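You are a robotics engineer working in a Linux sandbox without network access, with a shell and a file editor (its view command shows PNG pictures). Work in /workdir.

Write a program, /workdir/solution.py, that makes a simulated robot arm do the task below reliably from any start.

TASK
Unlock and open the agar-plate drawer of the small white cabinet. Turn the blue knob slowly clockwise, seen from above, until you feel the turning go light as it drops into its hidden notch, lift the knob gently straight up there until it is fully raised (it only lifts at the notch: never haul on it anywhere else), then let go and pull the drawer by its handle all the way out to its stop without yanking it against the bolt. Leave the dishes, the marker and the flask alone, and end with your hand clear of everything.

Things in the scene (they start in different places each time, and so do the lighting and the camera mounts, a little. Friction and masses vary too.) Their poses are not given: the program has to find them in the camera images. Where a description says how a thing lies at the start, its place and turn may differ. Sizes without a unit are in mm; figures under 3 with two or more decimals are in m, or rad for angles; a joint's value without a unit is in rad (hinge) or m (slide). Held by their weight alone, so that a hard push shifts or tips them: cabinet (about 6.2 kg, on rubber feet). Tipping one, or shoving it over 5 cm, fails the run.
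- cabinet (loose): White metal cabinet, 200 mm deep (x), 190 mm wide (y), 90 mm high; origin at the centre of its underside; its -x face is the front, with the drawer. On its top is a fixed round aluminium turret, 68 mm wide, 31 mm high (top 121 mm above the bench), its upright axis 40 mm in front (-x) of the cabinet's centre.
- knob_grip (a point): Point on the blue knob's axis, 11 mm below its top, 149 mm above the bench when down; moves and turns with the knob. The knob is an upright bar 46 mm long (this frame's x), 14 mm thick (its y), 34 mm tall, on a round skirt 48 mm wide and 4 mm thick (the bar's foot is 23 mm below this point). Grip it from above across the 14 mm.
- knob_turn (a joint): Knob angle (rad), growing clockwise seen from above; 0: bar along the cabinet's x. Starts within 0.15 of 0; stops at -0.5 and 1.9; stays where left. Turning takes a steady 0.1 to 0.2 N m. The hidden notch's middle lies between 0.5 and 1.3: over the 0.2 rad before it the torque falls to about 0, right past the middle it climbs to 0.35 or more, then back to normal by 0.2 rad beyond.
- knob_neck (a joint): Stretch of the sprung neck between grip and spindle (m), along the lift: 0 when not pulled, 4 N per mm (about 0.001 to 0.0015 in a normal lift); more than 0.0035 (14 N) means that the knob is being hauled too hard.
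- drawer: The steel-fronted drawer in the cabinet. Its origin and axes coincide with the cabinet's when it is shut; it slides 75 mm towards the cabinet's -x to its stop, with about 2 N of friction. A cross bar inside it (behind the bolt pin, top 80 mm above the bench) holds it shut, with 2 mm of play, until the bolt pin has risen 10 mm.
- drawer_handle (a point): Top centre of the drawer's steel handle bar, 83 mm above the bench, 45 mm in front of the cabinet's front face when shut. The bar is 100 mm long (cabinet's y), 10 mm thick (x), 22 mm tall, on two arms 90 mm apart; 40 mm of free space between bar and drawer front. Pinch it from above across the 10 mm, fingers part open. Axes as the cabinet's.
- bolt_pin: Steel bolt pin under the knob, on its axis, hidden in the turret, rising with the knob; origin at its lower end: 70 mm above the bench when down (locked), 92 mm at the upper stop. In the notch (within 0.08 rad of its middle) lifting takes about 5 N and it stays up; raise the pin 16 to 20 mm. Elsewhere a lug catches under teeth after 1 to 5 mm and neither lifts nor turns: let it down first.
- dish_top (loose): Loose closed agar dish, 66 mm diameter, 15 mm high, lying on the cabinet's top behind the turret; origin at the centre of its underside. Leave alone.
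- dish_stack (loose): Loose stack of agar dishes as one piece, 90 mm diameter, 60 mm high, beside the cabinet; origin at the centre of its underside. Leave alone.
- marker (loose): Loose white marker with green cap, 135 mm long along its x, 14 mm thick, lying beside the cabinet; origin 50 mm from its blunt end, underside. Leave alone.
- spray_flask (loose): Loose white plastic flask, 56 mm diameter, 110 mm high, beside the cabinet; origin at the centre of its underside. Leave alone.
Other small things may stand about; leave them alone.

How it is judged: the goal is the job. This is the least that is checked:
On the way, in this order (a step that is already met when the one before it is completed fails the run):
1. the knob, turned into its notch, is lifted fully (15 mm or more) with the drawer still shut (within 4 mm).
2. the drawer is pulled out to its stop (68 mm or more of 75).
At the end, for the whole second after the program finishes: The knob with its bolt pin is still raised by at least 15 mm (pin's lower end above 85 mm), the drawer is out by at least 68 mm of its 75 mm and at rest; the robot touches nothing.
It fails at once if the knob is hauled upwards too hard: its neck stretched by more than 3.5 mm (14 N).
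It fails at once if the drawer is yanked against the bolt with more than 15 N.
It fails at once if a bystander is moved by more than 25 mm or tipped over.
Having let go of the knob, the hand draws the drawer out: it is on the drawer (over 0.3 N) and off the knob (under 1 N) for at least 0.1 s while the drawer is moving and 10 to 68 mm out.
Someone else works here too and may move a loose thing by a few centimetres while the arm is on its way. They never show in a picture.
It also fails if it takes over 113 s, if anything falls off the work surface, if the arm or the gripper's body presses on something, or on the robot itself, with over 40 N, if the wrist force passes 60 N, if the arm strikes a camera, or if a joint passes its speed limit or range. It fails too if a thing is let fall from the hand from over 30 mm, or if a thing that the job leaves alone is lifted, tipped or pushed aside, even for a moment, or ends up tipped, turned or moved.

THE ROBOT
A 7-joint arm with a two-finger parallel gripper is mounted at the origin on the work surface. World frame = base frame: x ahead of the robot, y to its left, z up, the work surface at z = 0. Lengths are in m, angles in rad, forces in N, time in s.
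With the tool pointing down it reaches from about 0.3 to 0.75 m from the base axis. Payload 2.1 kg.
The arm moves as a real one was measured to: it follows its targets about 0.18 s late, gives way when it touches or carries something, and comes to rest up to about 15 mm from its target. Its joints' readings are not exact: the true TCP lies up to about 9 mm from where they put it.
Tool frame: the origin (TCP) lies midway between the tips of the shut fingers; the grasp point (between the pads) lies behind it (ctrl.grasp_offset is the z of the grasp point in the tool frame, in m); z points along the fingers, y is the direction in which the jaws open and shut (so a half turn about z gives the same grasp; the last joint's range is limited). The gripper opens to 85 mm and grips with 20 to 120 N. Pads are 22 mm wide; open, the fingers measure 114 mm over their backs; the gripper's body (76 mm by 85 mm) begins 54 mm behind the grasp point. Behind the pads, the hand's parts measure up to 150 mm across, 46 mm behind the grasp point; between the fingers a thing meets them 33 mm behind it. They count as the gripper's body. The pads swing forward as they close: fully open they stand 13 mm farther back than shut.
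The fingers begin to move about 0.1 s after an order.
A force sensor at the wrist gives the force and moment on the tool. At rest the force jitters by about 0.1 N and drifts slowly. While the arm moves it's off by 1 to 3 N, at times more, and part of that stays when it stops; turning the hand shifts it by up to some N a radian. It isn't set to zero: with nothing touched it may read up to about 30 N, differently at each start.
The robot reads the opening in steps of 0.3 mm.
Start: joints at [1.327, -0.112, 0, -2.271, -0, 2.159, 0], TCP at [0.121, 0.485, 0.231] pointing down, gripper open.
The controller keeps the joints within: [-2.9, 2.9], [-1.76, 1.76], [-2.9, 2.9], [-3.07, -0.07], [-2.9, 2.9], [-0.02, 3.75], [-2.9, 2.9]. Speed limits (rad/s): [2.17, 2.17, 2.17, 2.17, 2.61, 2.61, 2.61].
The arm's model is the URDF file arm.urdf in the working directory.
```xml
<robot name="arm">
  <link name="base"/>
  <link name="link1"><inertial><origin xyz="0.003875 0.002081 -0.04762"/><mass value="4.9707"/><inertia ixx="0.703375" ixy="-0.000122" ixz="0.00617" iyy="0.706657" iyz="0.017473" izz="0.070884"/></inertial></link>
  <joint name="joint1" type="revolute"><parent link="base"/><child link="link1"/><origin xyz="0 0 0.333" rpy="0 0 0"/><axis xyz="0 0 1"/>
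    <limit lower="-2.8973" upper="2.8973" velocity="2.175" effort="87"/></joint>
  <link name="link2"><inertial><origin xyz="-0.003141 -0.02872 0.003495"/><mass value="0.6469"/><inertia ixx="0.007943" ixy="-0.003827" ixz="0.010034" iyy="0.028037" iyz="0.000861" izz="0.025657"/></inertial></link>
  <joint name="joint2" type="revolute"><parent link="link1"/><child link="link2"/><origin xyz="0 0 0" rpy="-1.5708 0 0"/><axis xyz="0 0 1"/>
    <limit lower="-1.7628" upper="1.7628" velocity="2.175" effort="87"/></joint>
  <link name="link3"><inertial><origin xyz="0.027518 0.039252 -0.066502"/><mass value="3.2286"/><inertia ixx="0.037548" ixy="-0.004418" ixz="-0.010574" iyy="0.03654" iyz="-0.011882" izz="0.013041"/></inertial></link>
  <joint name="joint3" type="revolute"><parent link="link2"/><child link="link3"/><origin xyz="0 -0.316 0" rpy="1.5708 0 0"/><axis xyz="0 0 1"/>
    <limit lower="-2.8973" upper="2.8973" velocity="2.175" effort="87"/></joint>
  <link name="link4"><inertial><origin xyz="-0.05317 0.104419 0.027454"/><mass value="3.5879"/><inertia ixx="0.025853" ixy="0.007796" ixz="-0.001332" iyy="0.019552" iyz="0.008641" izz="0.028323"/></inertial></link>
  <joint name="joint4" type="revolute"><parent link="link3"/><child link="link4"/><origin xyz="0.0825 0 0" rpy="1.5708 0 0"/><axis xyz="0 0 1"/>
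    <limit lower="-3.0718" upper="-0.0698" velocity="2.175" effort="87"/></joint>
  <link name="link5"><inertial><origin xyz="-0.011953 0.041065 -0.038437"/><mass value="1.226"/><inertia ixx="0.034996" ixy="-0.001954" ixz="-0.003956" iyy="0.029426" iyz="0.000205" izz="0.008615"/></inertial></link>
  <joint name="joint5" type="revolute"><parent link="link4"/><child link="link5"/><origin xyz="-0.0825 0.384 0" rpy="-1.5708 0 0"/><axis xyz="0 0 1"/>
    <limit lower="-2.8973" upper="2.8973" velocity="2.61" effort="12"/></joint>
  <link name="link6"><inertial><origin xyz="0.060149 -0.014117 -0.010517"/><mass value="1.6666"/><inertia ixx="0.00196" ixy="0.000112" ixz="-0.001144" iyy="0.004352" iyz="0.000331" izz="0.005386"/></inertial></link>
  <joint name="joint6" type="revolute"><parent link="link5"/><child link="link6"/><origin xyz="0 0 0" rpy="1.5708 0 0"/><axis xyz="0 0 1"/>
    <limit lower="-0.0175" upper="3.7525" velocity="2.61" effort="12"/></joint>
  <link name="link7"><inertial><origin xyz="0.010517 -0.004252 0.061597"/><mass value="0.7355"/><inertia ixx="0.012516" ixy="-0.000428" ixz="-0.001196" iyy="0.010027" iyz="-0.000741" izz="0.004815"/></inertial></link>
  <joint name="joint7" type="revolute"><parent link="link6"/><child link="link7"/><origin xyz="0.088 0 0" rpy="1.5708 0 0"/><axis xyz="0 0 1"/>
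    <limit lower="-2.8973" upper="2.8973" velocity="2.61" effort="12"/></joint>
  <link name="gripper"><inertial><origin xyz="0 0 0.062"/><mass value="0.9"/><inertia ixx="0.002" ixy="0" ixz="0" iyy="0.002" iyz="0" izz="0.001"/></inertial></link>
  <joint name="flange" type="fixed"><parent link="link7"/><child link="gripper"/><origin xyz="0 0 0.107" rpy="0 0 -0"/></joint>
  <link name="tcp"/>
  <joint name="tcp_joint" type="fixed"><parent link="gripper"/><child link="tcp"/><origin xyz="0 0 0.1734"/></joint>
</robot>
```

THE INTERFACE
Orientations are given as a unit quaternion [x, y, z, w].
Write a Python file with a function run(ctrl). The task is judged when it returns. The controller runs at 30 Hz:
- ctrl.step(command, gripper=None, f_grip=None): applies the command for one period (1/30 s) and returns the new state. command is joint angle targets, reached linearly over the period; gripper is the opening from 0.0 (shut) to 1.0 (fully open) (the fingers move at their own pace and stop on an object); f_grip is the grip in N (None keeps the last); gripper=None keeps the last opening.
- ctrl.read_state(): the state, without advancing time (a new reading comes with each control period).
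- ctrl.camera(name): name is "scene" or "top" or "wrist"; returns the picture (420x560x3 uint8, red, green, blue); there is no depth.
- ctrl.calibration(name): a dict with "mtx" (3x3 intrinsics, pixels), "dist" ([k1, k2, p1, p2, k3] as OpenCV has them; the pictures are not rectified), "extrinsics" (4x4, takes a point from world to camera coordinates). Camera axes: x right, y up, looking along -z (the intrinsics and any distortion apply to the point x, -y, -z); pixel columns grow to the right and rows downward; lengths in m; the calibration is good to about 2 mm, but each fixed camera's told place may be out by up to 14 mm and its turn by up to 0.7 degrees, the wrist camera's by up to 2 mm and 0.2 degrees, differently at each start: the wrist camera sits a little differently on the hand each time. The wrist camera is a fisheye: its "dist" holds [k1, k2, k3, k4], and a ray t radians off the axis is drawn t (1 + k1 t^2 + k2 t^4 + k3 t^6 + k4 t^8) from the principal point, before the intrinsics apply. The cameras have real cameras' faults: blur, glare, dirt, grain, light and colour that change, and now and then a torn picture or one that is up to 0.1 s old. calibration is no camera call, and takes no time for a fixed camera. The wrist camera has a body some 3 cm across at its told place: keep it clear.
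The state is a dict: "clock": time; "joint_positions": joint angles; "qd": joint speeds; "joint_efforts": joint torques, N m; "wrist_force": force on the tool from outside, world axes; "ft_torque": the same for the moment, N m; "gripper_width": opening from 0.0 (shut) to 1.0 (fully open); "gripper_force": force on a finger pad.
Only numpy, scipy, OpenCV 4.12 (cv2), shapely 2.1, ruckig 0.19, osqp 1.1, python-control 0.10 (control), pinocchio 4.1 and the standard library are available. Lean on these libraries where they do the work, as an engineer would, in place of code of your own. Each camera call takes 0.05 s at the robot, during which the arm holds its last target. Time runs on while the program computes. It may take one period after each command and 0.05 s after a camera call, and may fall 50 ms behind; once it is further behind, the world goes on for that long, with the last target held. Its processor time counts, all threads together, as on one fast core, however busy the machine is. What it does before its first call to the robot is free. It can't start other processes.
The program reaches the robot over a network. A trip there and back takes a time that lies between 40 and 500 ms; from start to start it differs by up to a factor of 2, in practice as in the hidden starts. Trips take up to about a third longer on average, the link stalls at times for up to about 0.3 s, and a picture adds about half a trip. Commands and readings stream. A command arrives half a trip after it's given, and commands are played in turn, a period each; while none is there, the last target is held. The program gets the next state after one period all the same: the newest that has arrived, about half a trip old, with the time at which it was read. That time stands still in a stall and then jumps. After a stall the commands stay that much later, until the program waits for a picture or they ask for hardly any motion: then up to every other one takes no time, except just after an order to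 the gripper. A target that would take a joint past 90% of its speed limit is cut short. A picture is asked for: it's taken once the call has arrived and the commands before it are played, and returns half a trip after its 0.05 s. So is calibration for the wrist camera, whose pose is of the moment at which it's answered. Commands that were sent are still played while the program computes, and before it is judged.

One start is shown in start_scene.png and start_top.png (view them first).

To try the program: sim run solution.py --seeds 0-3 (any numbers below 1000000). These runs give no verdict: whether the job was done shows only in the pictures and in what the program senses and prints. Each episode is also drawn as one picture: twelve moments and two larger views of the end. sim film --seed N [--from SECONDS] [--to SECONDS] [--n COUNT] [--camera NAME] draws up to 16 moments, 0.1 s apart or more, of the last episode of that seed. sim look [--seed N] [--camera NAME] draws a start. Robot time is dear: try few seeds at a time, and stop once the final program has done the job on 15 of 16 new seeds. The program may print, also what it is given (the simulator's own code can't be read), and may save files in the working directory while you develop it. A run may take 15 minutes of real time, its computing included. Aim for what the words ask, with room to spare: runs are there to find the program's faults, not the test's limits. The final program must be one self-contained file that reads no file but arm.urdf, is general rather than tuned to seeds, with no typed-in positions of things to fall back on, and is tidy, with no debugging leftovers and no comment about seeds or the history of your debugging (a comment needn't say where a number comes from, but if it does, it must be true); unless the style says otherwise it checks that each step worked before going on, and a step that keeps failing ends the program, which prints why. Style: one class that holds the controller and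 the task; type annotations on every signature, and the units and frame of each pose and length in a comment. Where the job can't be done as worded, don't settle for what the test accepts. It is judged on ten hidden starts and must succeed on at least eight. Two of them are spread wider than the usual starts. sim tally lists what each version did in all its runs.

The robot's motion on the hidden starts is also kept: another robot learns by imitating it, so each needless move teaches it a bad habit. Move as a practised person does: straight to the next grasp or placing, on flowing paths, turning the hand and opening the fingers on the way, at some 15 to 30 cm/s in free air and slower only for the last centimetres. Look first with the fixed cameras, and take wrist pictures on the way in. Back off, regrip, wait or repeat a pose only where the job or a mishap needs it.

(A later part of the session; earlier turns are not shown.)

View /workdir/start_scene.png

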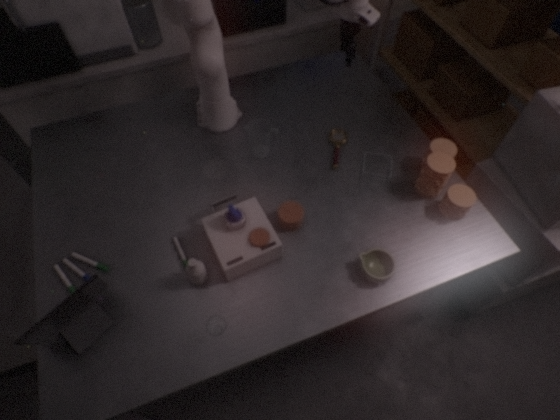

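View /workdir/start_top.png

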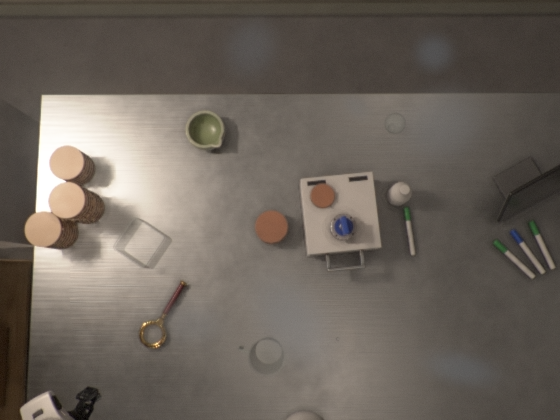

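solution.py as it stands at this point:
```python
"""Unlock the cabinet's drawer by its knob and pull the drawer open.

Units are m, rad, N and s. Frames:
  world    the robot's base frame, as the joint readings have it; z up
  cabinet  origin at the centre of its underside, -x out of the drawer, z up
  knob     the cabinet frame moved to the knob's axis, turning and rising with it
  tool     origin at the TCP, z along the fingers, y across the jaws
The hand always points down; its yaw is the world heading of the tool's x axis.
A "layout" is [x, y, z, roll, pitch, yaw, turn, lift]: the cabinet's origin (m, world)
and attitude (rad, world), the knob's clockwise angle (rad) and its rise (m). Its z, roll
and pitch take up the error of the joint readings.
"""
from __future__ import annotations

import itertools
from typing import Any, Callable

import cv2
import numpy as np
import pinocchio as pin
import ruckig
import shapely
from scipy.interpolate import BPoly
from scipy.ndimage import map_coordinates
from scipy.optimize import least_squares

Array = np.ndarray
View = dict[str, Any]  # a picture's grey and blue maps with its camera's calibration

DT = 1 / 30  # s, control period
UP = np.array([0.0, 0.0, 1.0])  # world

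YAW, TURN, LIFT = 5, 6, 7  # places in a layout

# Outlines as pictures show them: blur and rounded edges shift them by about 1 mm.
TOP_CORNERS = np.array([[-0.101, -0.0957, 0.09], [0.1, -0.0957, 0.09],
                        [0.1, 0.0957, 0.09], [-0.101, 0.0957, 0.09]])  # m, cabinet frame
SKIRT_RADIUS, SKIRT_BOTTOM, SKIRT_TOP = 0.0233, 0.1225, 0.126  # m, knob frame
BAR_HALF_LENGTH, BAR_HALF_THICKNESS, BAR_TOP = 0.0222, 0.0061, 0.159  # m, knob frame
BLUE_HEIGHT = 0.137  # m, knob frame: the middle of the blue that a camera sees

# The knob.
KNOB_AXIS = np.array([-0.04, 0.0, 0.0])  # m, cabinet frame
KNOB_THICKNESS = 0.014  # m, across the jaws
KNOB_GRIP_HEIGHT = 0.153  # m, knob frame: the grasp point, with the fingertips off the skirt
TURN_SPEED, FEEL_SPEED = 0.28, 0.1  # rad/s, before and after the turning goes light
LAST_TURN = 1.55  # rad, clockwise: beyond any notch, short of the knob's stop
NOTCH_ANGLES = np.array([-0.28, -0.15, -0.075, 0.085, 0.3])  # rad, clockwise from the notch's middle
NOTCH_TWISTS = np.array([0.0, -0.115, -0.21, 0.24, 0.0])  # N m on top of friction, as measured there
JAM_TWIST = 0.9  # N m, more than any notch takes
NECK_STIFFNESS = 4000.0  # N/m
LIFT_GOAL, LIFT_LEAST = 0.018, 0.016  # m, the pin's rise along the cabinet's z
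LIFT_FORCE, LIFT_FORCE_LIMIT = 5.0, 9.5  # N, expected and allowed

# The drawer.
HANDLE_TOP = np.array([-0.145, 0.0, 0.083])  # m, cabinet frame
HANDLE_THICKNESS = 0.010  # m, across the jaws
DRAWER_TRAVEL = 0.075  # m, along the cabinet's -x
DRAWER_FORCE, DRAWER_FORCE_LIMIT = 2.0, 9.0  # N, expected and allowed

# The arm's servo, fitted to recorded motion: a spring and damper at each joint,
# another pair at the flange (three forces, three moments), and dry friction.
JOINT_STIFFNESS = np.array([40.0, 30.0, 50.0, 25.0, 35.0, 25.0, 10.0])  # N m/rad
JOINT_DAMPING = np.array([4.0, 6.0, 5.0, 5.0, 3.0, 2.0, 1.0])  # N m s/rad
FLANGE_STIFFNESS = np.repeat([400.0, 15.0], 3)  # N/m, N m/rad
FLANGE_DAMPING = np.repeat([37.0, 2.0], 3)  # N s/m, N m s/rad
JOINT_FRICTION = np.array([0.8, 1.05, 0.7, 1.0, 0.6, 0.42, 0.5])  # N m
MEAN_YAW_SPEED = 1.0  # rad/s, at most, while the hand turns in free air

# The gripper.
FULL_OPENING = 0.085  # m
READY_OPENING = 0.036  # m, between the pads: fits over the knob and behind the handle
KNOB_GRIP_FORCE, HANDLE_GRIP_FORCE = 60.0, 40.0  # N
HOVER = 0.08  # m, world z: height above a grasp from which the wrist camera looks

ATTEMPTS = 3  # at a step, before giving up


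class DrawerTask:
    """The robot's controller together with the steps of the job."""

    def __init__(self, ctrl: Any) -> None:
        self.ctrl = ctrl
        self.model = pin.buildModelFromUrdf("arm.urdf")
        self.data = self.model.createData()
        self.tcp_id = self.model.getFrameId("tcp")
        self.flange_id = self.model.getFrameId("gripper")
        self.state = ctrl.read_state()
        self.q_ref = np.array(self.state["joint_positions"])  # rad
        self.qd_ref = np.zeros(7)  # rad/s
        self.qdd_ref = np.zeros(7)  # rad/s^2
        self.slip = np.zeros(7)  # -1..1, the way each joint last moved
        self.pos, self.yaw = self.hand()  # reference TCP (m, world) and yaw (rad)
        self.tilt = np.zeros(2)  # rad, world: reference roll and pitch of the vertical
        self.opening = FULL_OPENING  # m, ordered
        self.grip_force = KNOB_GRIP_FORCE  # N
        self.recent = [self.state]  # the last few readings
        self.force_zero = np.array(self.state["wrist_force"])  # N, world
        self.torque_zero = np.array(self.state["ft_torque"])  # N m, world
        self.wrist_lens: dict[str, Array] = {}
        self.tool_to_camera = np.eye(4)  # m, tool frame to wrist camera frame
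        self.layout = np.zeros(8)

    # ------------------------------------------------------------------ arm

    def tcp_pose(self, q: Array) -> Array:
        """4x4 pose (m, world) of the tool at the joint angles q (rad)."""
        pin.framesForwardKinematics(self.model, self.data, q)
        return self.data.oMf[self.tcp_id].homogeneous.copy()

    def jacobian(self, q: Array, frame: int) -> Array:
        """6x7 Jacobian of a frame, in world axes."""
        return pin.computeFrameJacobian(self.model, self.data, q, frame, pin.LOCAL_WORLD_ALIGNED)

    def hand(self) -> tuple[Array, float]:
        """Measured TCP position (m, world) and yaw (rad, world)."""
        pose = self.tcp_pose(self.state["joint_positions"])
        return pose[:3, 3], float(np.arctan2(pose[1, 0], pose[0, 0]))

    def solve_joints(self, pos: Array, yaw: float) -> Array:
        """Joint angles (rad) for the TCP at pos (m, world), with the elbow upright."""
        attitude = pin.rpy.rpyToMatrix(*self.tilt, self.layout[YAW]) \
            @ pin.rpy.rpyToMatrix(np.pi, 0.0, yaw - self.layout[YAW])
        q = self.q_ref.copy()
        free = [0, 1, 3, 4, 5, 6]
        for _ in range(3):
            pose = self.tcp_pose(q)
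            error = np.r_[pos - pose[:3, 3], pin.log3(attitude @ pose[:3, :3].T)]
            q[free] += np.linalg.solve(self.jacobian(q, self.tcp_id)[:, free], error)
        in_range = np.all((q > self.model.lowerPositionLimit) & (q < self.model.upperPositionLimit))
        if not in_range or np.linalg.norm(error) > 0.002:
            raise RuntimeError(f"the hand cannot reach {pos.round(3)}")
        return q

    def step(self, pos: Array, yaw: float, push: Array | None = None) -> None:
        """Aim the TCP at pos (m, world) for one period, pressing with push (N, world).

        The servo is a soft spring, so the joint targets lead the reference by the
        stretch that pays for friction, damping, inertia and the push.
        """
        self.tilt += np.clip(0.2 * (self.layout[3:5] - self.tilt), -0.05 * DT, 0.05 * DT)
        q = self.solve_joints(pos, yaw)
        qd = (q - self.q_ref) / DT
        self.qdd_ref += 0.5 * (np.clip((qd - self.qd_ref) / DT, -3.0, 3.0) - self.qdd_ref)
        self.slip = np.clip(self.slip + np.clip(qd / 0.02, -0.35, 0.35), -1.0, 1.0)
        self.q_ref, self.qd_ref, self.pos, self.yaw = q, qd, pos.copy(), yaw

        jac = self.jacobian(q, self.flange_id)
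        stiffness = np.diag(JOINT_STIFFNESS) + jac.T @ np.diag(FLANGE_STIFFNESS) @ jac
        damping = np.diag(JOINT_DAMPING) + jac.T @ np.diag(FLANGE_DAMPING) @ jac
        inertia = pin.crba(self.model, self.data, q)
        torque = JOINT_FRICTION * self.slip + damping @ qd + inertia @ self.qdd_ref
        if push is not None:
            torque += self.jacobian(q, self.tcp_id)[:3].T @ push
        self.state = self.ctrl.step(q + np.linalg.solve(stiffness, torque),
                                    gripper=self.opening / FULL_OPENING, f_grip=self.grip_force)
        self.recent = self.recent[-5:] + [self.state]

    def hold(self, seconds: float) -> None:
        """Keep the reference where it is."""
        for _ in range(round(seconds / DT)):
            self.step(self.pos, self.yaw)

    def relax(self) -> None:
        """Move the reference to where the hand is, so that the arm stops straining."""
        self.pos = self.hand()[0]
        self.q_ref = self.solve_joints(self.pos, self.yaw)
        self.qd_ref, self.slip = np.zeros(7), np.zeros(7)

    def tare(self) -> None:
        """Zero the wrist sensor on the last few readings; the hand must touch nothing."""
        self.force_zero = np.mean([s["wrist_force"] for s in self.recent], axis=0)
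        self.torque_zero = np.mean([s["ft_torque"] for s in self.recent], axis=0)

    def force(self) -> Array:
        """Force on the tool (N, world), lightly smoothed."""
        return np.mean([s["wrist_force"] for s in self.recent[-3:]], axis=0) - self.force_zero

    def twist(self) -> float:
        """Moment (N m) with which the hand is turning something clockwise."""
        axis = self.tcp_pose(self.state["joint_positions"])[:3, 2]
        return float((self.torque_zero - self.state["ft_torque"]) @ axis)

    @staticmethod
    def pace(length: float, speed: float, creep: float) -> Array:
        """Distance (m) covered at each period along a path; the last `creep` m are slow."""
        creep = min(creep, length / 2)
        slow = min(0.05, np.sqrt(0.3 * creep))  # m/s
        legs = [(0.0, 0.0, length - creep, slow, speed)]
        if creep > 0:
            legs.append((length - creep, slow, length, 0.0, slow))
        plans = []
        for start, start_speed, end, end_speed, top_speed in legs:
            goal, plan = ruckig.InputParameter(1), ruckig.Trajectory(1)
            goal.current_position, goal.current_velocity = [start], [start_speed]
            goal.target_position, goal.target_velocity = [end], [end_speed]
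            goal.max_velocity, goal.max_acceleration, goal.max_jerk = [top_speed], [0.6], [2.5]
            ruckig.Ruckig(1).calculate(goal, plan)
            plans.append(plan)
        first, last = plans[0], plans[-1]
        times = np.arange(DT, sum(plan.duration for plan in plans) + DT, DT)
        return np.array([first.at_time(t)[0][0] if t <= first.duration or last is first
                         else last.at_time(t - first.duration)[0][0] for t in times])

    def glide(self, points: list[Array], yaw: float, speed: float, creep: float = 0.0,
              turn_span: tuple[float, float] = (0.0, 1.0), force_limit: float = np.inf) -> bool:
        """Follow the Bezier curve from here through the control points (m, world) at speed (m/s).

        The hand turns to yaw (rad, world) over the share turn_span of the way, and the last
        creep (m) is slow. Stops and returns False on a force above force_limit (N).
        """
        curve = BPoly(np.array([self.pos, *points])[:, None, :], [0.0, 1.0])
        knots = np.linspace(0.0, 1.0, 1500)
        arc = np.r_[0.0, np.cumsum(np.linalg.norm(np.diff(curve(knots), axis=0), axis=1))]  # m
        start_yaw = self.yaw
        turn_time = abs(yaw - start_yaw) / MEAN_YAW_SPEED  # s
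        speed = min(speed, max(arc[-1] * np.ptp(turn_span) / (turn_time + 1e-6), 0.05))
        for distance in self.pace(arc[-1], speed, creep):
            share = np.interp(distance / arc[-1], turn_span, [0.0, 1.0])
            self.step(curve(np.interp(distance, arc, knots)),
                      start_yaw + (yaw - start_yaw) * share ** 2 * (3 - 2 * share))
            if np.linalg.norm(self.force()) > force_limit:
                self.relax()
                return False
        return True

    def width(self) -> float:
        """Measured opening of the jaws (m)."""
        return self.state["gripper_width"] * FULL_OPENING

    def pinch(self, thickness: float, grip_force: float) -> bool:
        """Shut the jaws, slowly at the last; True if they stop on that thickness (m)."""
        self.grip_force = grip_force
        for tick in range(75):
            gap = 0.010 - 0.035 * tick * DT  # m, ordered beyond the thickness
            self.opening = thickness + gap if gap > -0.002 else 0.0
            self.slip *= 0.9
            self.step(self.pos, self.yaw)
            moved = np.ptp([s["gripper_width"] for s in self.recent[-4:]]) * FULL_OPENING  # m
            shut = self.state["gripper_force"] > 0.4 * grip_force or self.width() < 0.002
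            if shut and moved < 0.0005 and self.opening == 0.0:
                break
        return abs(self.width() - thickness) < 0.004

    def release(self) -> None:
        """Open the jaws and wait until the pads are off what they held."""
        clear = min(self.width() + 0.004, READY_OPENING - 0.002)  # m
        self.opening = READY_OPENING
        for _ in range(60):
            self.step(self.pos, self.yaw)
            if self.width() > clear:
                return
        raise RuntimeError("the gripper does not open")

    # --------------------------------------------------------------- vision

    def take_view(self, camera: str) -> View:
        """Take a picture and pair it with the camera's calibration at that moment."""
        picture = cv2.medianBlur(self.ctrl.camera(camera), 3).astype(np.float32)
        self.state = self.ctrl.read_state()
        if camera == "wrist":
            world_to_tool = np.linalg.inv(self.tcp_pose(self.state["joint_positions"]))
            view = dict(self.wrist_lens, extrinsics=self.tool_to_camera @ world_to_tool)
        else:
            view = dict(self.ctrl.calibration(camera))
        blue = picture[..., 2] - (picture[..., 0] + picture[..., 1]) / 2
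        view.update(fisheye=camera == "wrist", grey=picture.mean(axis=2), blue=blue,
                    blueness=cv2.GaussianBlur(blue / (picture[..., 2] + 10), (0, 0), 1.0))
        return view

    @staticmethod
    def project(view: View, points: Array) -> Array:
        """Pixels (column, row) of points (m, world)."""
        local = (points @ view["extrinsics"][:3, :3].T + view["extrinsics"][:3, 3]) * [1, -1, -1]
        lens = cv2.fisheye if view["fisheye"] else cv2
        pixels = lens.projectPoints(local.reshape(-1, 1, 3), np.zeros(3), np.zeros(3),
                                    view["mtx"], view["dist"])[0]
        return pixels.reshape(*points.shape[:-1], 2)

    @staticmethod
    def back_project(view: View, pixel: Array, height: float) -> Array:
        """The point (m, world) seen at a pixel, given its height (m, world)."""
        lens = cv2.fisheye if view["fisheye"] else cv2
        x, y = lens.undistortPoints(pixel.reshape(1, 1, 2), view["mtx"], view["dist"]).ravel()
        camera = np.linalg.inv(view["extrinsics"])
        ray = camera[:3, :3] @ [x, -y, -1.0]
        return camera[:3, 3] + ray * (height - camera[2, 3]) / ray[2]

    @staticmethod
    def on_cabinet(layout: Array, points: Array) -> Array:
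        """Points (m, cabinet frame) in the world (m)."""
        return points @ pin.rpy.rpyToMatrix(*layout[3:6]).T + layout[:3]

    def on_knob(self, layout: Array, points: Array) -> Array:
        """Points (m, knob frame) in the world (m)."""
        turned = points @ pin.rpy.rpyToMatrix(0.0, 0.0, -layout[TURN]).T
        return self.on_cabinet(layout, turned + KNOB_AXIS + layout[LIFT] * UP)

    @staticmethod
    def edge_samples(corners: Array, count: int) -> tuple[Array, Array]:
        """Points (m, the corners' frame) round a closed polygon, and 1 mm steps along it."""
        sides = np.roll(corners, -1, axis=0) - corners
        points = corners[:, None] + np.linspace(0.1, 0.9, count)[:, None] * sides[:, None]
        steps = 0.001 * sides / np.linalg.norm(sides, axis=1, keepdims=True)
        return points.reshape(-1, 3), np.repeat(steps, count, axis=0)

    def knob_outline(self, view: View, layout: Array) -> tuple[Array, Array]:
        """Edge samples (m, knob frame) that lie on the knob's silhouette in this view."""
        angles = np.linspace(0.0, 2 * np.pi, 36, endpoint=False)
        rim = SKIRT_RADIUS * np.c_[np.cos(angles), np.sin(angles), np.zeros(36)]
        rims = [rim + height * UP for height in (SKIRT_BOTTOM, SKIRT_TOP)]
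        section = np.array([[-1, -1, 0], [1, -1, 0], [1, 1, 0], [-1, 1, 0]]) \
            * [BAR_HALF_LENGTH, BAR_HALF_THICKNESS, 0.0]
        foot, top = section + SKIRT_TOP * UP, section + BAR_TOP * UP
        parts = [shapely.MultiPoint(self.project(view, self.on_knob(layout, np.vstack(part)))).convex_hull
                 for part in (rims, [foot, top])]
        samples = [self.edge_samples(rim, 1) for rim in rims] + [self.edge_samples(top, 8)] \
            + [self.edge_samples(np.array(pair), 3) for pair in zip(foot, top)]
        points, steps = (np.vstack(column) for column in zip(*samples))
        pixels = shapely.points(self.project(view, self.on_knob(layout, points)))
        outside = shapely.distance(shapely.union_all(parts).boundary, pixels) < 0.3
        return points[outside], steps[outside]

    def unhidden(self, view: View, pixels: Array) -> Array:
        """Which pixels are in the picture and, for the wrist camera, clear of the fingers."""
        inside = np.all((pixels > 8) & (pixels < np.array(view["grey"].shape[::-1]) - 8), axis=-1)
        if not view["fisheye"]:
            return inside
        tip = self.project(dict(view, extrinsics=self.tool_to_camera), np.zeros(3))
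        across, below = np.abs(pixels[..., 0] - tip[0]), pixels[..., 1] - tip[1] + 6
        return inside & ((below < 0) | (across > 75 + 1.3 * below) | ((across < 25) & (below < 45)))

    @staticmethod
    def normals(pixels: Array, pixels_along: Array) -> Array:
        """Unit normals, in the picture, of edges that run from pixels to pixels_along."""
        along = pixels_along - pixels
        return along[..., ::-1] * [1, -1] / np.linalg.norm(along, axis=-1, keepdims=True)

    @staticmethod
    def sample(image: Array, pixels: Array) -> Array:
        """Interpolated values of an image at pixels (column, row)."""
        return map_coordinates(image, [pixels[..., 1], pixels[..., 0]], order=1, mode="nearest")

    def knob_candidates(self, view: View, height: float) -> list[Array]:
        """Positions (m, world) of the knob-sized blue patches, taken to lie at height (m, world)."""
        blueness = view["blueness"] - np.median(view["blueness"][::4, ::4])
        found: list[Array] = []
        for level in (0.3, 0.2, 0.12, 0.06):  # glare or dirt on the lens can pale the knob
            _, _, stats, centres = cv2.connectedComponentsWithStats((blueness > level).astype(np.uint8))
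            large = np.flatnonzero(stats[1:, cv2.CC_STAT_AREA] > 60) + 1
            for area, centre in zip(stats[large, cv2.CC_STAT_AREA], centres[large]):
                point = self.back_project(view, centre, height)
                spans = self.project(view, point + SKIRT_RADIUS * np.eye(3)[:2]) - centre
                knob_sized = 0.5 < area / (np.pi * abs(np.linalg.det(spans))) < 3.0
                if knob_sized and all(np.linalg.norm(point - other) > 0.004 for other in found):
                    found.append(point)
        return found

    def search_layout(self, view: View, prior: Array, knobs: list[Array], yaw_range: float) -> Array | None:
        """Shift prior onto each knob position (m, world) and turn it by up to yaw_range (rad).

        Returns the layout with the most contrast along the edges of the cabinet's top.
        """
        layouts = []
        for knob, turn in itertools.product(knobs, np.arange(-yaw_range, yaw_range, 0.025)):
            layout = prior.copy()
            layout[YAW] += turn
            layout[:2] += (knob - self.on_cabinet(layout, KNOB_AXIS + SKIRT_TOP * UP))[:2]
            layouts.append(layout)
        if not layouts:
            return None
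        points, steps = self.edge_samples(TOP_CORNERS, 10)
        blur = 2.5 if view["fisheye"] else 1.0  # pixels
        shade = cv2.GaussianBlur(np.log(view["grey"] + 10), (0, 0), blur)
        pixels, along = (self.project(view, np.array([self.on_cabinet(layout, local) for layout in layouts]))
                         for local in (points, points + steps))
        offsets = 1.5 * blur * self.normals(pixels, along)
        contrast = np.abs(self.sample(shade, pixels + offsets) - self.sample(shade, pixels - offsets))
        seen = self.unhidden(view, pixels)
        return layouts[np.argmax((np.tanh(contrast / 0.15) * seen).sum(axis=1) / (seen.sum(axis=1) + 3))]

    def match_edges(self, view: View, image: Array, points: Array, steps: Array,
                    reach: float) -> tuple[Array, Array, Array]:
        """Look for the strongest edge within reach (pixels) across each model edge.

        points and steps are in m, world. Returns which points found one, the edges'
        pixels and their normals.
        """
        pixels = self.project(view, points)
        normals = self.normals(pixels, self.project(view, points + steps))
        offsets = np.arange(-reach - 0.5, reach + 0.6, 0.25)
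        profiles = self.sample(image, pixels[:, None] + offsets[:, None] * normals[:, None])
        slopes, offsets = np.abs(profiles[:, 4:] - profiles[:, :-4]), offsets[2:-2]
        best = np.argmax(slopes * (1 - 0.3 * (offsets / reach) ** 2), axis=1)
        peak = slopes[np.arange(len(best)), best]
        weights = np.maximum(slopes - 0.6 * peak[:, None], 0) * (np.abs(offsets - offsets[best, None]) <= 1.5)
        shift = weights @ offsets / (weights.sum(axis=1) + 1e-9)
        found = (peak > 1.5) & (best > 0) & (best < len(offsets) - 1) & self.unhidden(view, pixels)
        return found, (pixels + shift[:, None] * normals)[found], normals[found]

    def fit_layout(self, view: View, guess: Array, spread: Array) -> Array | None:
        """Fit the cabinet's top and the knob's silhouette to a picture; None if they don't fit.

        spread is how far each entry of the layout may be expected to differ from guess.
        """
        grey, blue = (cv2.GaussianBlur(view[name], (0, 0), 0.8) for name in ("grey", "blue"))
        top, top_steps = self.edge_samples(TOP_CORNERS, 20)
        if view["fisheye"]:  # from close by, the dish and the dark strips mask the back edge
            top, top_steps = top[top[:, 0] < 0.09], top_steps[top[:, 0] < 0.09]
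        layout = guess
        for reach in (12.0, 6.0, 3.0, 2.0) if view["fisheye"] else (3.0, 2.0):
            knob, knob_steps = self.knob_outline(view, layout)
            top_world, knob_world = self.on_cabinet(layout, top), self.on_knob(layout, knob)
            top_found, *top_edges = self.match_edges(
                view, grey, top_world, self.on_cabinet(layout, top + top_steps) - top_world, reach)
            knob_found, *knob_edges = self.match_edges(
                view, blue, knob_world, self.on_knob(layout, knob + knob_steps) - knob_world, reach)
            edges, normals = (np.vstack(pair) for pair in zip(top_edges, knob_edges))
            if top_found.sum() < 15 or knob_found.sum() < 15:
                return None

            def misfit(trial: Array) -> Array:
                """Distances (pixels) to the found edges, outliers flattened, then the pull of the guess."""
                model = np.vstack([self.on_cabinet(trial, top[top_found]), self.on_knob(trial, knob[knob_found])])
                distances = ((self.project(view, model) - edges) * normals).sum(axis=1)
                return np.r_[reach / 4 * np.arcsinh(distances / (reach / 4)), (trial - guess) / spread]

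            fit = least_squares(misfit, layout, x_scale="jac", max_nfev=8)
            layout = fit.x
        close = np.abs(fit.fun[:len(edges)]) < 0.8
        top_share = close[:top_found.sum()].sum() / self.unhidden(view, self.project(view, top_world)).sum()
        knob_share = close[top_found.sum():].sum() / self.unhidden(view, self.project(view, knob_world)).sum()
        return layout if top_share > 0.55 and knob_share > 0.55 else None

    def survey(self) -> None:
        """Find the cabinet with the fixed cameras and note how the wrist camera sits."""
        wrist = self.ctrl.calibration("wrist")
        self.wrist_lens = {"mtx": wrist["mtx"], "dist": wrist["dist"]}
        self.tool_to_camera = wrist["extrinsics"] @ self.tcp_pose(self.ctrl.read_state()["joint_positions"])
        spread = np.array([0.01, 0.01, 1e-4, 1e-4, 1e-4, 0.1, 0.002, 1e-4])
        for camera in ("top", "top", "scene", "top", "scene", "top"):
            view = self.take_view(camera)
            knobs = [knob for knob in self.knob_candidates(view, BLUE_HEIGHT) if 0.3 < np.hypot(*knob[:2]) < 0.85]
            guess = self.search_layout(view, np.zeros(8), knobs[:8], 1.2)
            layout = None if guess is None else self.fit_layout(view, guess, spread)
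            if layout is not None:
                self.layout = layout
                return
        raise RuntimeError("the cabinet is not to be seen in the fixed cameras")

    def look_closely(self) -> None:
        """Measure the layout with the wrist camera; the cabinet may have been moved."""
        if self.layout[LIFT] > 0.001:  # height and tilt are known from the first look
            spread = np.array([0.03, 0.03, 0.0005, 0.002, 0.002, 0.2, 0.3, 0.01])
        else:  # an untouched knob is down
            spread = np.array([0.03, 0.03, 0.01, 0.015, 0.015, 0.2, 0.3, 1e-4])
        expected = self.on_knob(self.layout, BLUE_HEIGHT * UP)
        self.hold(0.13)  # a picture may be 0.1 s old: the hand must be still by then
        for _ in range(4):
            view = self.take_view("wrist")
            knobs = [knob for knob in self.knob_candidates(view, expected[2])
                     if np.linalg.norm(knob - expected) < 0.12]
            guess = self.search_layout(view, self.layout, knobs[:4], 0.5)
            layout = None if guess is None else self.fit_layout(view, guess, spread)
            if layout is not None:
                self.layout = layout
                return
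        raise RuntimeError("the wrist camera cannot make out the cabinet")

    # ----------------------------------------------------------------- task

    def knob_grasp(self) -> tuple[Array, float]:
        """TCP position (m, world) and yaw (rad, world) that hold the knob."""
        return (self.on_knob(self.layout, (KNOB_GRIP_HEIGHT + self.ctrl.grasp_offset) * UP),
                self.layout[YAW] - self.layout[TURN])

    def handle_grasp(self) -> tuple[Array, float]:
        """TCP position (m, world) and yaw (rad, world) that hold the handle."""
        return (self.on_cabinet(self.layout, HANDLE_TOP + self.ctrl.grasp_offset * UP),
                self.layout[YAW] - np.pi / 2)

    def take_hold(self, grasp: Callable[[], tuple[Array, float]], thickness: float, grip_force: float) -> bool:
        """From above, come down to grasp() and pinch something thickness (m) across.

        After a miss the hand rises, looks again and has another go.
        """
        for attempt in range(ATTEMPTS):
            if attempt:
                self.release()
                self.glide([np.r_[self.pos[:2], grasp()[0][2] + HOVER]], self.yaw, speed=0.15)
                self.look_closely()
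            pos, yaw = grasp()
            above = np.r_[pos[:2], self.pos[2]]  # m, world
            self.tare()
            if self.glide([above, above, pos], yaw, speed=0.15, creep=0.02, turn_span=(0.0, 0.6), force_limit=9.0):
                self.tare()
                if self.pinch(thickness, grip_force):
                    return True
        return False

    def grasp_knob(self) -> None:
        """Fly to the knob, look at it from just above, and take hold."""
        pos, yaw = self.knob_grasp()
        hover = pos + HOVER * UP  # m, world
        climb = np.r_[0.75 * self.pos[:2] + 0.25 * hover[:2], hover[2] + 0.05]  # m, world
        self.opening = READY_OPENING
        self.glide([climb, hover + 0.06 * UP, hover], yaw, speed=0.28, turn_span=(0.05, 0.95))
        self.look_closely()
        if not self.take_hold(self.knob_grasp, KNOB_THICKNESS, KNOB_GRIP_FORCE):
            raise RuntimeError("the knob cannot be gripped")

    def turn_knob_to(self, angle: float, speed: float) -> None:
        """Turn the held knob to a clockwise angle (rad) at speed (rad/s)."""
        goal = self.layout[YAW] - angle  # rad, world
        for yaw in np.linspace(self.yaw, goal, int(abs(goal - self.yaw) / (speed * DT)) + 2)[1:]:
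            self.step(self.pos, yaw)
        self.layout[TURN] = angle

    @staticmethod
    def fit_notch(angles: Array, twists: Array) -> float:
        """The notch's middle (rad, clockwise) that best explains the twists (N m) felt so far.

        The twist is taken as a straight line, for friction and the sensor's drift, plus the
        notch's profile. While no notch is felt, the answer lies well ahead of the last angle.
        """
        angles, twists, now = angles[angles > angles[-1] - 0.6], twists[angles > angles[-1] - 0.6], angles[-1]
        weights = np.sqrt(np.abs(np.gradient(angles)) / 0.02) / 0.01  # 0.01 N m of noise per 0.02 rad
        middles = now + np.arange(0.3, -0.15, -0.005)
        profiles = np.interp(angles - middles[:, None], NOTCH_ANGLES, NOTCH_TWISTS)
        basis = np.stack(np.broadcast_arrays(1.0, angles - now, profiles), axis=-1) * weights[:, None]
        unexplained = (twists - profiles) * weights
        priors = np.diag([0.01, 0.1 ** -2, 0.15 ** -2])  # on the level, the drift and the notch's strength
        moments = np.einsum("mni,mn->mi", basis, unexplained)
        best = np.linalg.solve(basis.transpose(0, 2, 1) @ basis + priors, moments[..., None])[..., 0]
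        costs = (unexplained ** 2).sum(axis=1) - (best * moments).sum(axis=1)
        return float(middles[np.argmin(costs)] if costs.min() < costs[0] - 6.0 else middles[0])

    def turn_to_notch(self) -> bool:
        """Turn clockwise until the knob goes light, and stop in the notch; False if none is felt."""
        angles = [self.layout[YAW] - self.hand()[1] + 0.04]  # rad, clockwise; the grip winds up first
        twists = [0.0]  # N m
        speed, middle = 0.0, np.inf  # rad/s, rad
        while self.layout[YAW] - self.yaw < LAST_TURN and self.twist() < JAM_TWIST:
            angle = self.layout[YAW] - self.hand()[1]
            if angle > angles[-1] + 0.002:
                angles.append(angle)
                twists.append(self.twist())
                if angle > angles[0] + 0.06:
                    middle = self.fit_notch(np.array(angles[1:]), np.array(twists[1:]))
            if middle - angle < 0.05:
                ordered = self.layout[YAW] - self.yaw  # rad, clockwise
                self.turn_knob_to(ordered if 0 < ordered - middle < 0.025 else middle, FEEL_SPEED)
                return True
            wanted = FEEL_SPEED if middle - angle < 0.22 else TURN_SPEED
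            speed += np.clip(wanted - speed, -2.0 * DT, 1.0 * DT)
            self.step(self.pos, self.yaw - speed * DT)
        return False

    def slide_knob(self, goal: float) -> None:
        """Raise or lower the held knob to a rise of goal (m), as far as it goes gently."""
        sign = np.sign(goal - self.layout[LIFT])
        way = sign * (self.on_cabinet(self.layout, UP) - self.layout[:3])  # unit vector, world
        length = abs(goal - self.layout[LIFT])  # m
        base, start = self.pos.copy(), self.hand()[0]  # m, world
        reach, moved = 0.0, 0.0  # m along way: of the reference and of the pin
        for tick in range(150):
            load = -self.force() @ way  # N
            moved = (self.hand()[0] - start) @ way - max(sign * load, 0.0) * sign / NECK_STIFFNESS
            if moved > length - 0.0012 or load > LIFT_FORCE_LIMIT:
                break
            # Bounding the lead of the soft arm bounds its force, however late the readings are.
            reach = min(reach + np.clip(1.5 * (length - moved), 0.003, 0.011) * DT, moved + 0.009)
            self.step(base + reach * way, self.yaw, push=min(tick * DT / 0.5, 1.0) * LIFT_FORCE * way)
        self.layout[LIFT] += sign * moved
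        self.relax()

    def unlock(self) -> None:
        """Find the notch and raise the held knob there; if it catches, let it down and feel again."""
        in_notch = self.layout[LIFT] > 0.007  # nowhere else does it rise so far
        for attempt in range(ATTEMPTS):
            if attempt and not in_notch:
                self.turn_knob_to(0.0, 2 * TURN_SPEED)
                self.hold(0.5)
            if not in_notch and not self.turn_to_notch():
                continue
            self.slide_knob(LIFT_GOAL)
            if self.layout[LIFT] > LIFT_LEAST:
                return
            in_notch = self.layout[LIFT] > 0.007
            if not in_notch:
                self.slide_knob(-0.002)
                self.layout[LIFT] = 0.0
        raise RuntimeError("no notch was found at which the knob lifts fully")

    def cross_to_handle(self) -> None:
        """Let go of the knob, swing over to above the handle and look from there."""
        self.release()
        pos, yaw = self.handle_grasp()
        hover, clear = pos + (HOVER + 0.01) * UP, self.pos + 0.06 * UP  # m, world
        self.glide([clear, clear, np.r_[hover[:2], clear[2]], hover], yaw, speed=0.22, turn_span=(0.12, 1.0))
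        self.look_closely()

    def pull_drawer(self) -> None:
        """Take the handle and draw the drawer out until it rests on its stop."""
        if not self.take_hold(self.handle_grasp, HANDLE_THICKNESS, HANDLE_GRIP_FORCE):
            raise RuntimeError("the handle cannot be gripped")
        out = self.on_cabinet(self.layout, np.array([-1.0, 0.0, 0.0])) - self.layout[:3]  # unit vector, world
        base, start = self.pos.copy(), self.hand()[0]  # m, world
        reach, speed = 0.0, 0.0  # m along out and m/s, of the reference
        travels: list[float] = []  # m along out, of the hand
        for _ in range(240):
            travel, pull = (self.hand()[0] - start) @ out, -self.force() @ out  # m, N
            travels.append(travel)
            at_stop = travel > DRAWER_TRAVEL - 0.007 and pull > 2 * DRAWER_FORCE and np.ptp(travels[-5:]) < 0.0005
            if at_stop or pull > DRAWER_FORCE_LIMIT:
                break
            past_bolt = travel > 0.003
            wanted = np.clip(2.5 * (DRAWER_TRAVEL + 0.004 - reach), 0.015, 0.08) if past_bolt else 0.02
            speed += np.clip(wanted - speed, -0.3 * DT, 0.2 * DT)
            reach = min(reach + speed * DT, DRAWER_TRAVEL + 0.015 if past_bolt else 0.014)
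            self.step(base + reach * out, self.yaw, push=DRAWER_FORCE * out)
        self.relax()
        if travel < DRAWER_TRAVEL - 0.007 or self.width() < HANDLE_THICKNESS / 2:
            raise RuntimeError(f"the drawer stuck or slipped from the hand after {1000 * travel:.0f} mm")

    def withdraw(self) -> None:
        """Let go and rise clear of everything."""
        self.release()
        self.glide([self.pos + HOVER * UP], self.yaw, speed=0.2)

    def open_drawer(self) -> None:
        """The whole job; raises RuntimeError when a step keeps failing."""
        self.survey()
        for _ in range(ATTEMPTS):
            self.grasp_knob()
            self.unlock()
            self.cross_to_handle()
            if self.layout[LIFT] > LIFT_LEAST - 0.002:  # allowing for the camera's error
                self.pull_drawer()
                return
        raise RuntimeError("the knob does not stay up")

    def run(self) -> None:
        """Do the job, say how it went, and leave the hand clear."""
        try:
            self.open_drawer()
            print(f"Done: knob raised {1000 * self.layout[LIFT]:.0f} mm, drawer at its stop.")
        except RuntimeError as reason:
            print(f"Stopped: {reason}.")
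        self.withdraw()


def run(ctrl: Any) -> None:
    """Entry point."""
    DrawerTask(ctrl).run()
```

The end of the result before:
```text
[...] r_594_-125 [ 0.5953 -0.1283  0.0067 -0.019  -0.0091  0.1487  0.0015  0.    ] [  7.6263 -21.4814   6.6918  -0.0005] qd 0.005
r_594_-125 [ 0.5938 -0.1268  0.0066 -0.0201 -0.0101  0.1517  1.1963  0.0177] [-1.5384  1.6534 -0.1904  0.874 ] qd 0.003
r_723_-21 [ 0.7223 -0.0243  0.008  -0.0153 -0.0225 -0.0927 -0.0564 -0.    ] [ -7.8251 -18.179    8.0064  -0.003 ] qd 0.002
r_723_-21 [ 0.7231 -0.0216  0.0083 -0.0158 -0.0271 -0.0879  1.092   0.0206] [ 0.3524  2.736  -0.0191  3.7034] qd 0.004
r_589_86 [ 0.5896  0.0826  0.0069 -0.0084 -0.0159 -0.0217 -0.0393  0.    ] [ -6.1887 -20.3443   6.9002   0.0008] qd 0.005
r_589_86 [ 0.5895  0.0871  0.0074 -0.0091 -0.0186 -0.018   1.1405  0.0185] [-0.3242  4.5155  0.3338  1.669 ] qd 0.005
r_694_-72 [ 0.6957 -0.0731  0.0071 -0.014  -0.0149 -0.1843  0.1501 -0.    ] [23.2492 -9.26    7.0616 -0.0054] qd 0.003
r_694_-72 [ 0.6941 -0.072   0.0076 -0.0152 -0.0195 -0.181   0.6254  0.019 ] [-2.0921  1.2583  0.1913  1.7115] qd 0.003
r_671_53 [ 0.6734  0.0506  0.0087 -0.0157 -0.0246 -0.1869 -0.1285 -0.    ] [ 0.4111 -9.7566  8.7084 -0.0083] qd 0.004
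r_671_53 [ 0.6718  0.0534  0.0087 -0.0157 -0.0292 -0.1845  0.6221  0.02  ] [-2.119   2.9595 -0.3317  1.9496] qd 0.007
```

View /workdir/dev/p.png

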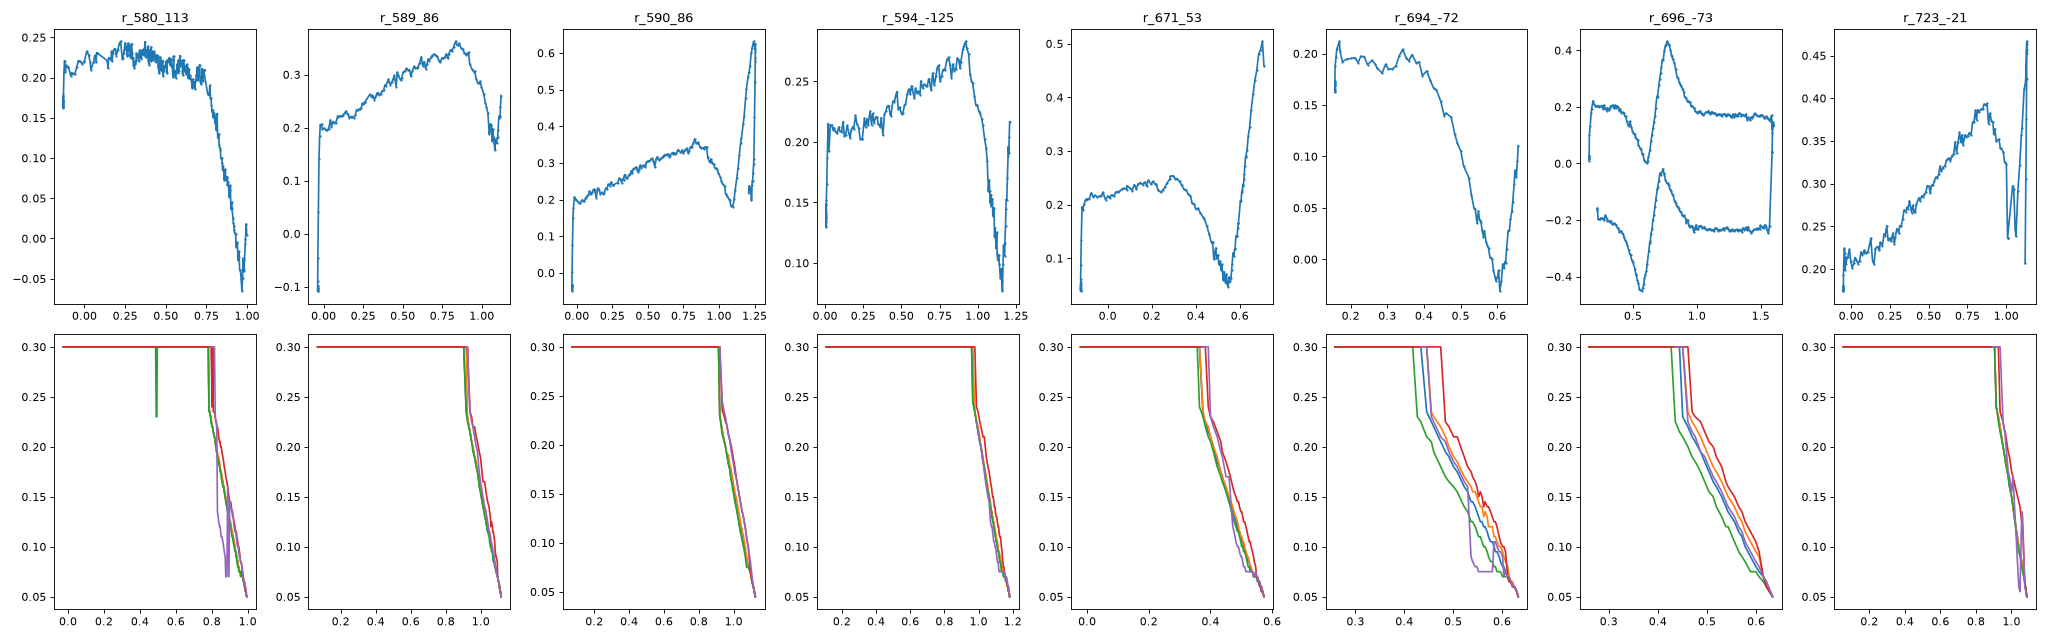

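```bash
cd /workdir; python - <<'E'
s=open('solution.py').read()
def rep(a,b):
    global s
    assert s.count(a)==1,a
    s=s.replace(a,b)
rep("if angle > angles[0] + 0.06:","if len(angles) > 6:")
rep('''print(f"Done: knob raised {1000 * self.layout[LIFT]:.0f} mm, drawer at its stop.")''','''print("Done: the knob is up and the drawer is at its stop.")''')
rep('''        """Let go and rise clear of everything."""
        self.release()
        self.glide([self.pos + HOVER * UP], self.yaw, speed=0.2)
''','''        """Let go and rise clear of everything, unless the hand is still high above it."""
        if self.pos[2] < BAR_TOP + 0.04:
            self.release()
            self.glide([self.pos + HOVER * UP], self.yaw, speed=0.2)
''')
rep('''        angles, twists, now = angles[angles > angles[-1] - 0.6], twists[angles > angles[-1] - 0.6], angles[-1]
''','''        now = angles[-1]
        angles, twists = angles[angles > now - 0.6], twists[angles > now - 0.6]
''')
open('solution.py','w').write(s)
E
cat > dev/kin.py <<'E'
import sys; sys.path.insert(0,'.')
import numpy as np, solution as S
class F:
    grasp_offset=-.0187
    def __init__(s): s.q=np.array([1.327,-0.112,0,-2.271,0,2.159,0]); s.Q=[]
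    def read_state(s): return dict(joint_positions=s.q,gripper_width=.4,wrist_force=np.zeros(3),ft_torque=np.zeros(3))
    def step(s,q,**k): s.q=T.q_ref.copy(); s.Q.append((s.q,q)); return s.read_state()
for x,y,yaw in [(.77,0,0),(.76,-.2,.4),(.76,.2,-.4),(.5,-.25,.5),(.5,.25,-.5),(.5,-.25,-.5),(.52,.25,.5)]:
    f=F(); T=S.DrawerTask(f); T.layout=np.array([x,y,.007,0,0,yaw,0,0]); T.look_closely=lambda:None; T.pinch=lambda *a:True; T.release=lambda:None
    try:
        T.grasp_knob(); T.turn_knob_to(.5,.3); T.cross_to_handle(); T.take_hold(T.handle_grasp,0,0); Q=np.array(f.Q); print(x,y,yaw,(abs(np.diff(Q[:,0],axis=0)).max(0)*30).round(2),(abs(np.diff(Q[:,1],axis=0)).max(0)*30).round(2))
    except RuntimeError as e: print(x,y,e)
E
python dev/kin.py
cat solution.py dev/wrap_tail.py > dev/fault.py; cat >> dev/fault.py <<'E'
_look=DrawerTask.look_closely; _fit=DrawerTask.fit_notch; _n=[0,0]
def look(self):
    _look(self); _n[0]+=1
    if _n[0]==1: self.layout[1]+=0.022
DrawerTask.look_closely=look
def fit(a,t):
    if not _n[1] and a[-1]>0.2: _n[1]=1; return a[-1]+0.04
    return _fit(a,t)
DrawerTask.fit_notch=staticmethod(fit)
E
sim run dev/fault.py --seeds 14 | tee /tmp/o; python dev/plot.py $(grep -o ' r_[-0-9_]*' /tmp/o)
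```

View /workdir/dev/p.png

```text
0.77 0 0 [0.61 0.72 0.   0.98 0.   0.31 1.5 ] [0.62 0.94 0.06 1.39 0.05 0.62 1.59]
0.76 -0.2 0.4 [0.69 0.84 0.   1.21 0.   0.37 1.38] [0.69 0.95 0.06 1.4  0.05 0.61 1.58]
0.76 0.2 -0.4 [0.56 0.77 0.   1.1  0.   0.33 1.62] [0.57 0.89 0.08 1.37 0.05 0.61 1.71]
0.5 -0.25 0.5 [0.9  0.67 0.   0.59 0.   0.37 1.27] [0.9  0.72 0.06 0.63 0.05 0.44 1.59]
0.5 0.25 -0.5 [0.44 0.3  0.   0.22 0.   0.37 1.73] [0.44 0.39 0.08 0.44 0.05 0.44 1.81]
0.5 -0.25 -0.5 [0.88 0.65 0.   0.54 0.   0.44 1.51] [0.88 0.71 0.08 0.76 0.05 0.46 1.6 ]
0.52 0.25 0.5 [0.6  0.41 0.   0.45 0.   0.42 1.48] [0.6  0.67 0.06 0.78 0.05 0.44 1.59]
seed 14: ran (29.47 s)
  peaks (forces smoothed over 0.04 s; joint_speed as a share of its limit): {'wrist_N': 16.51, 'joint_speed': 0.38}
  printed:
    Done: the knob is up and the drawer is at its stop.
    log r_594_-126
seed 14 drawn, picture: /workdir/pics/film_12_14.png
1 run
```

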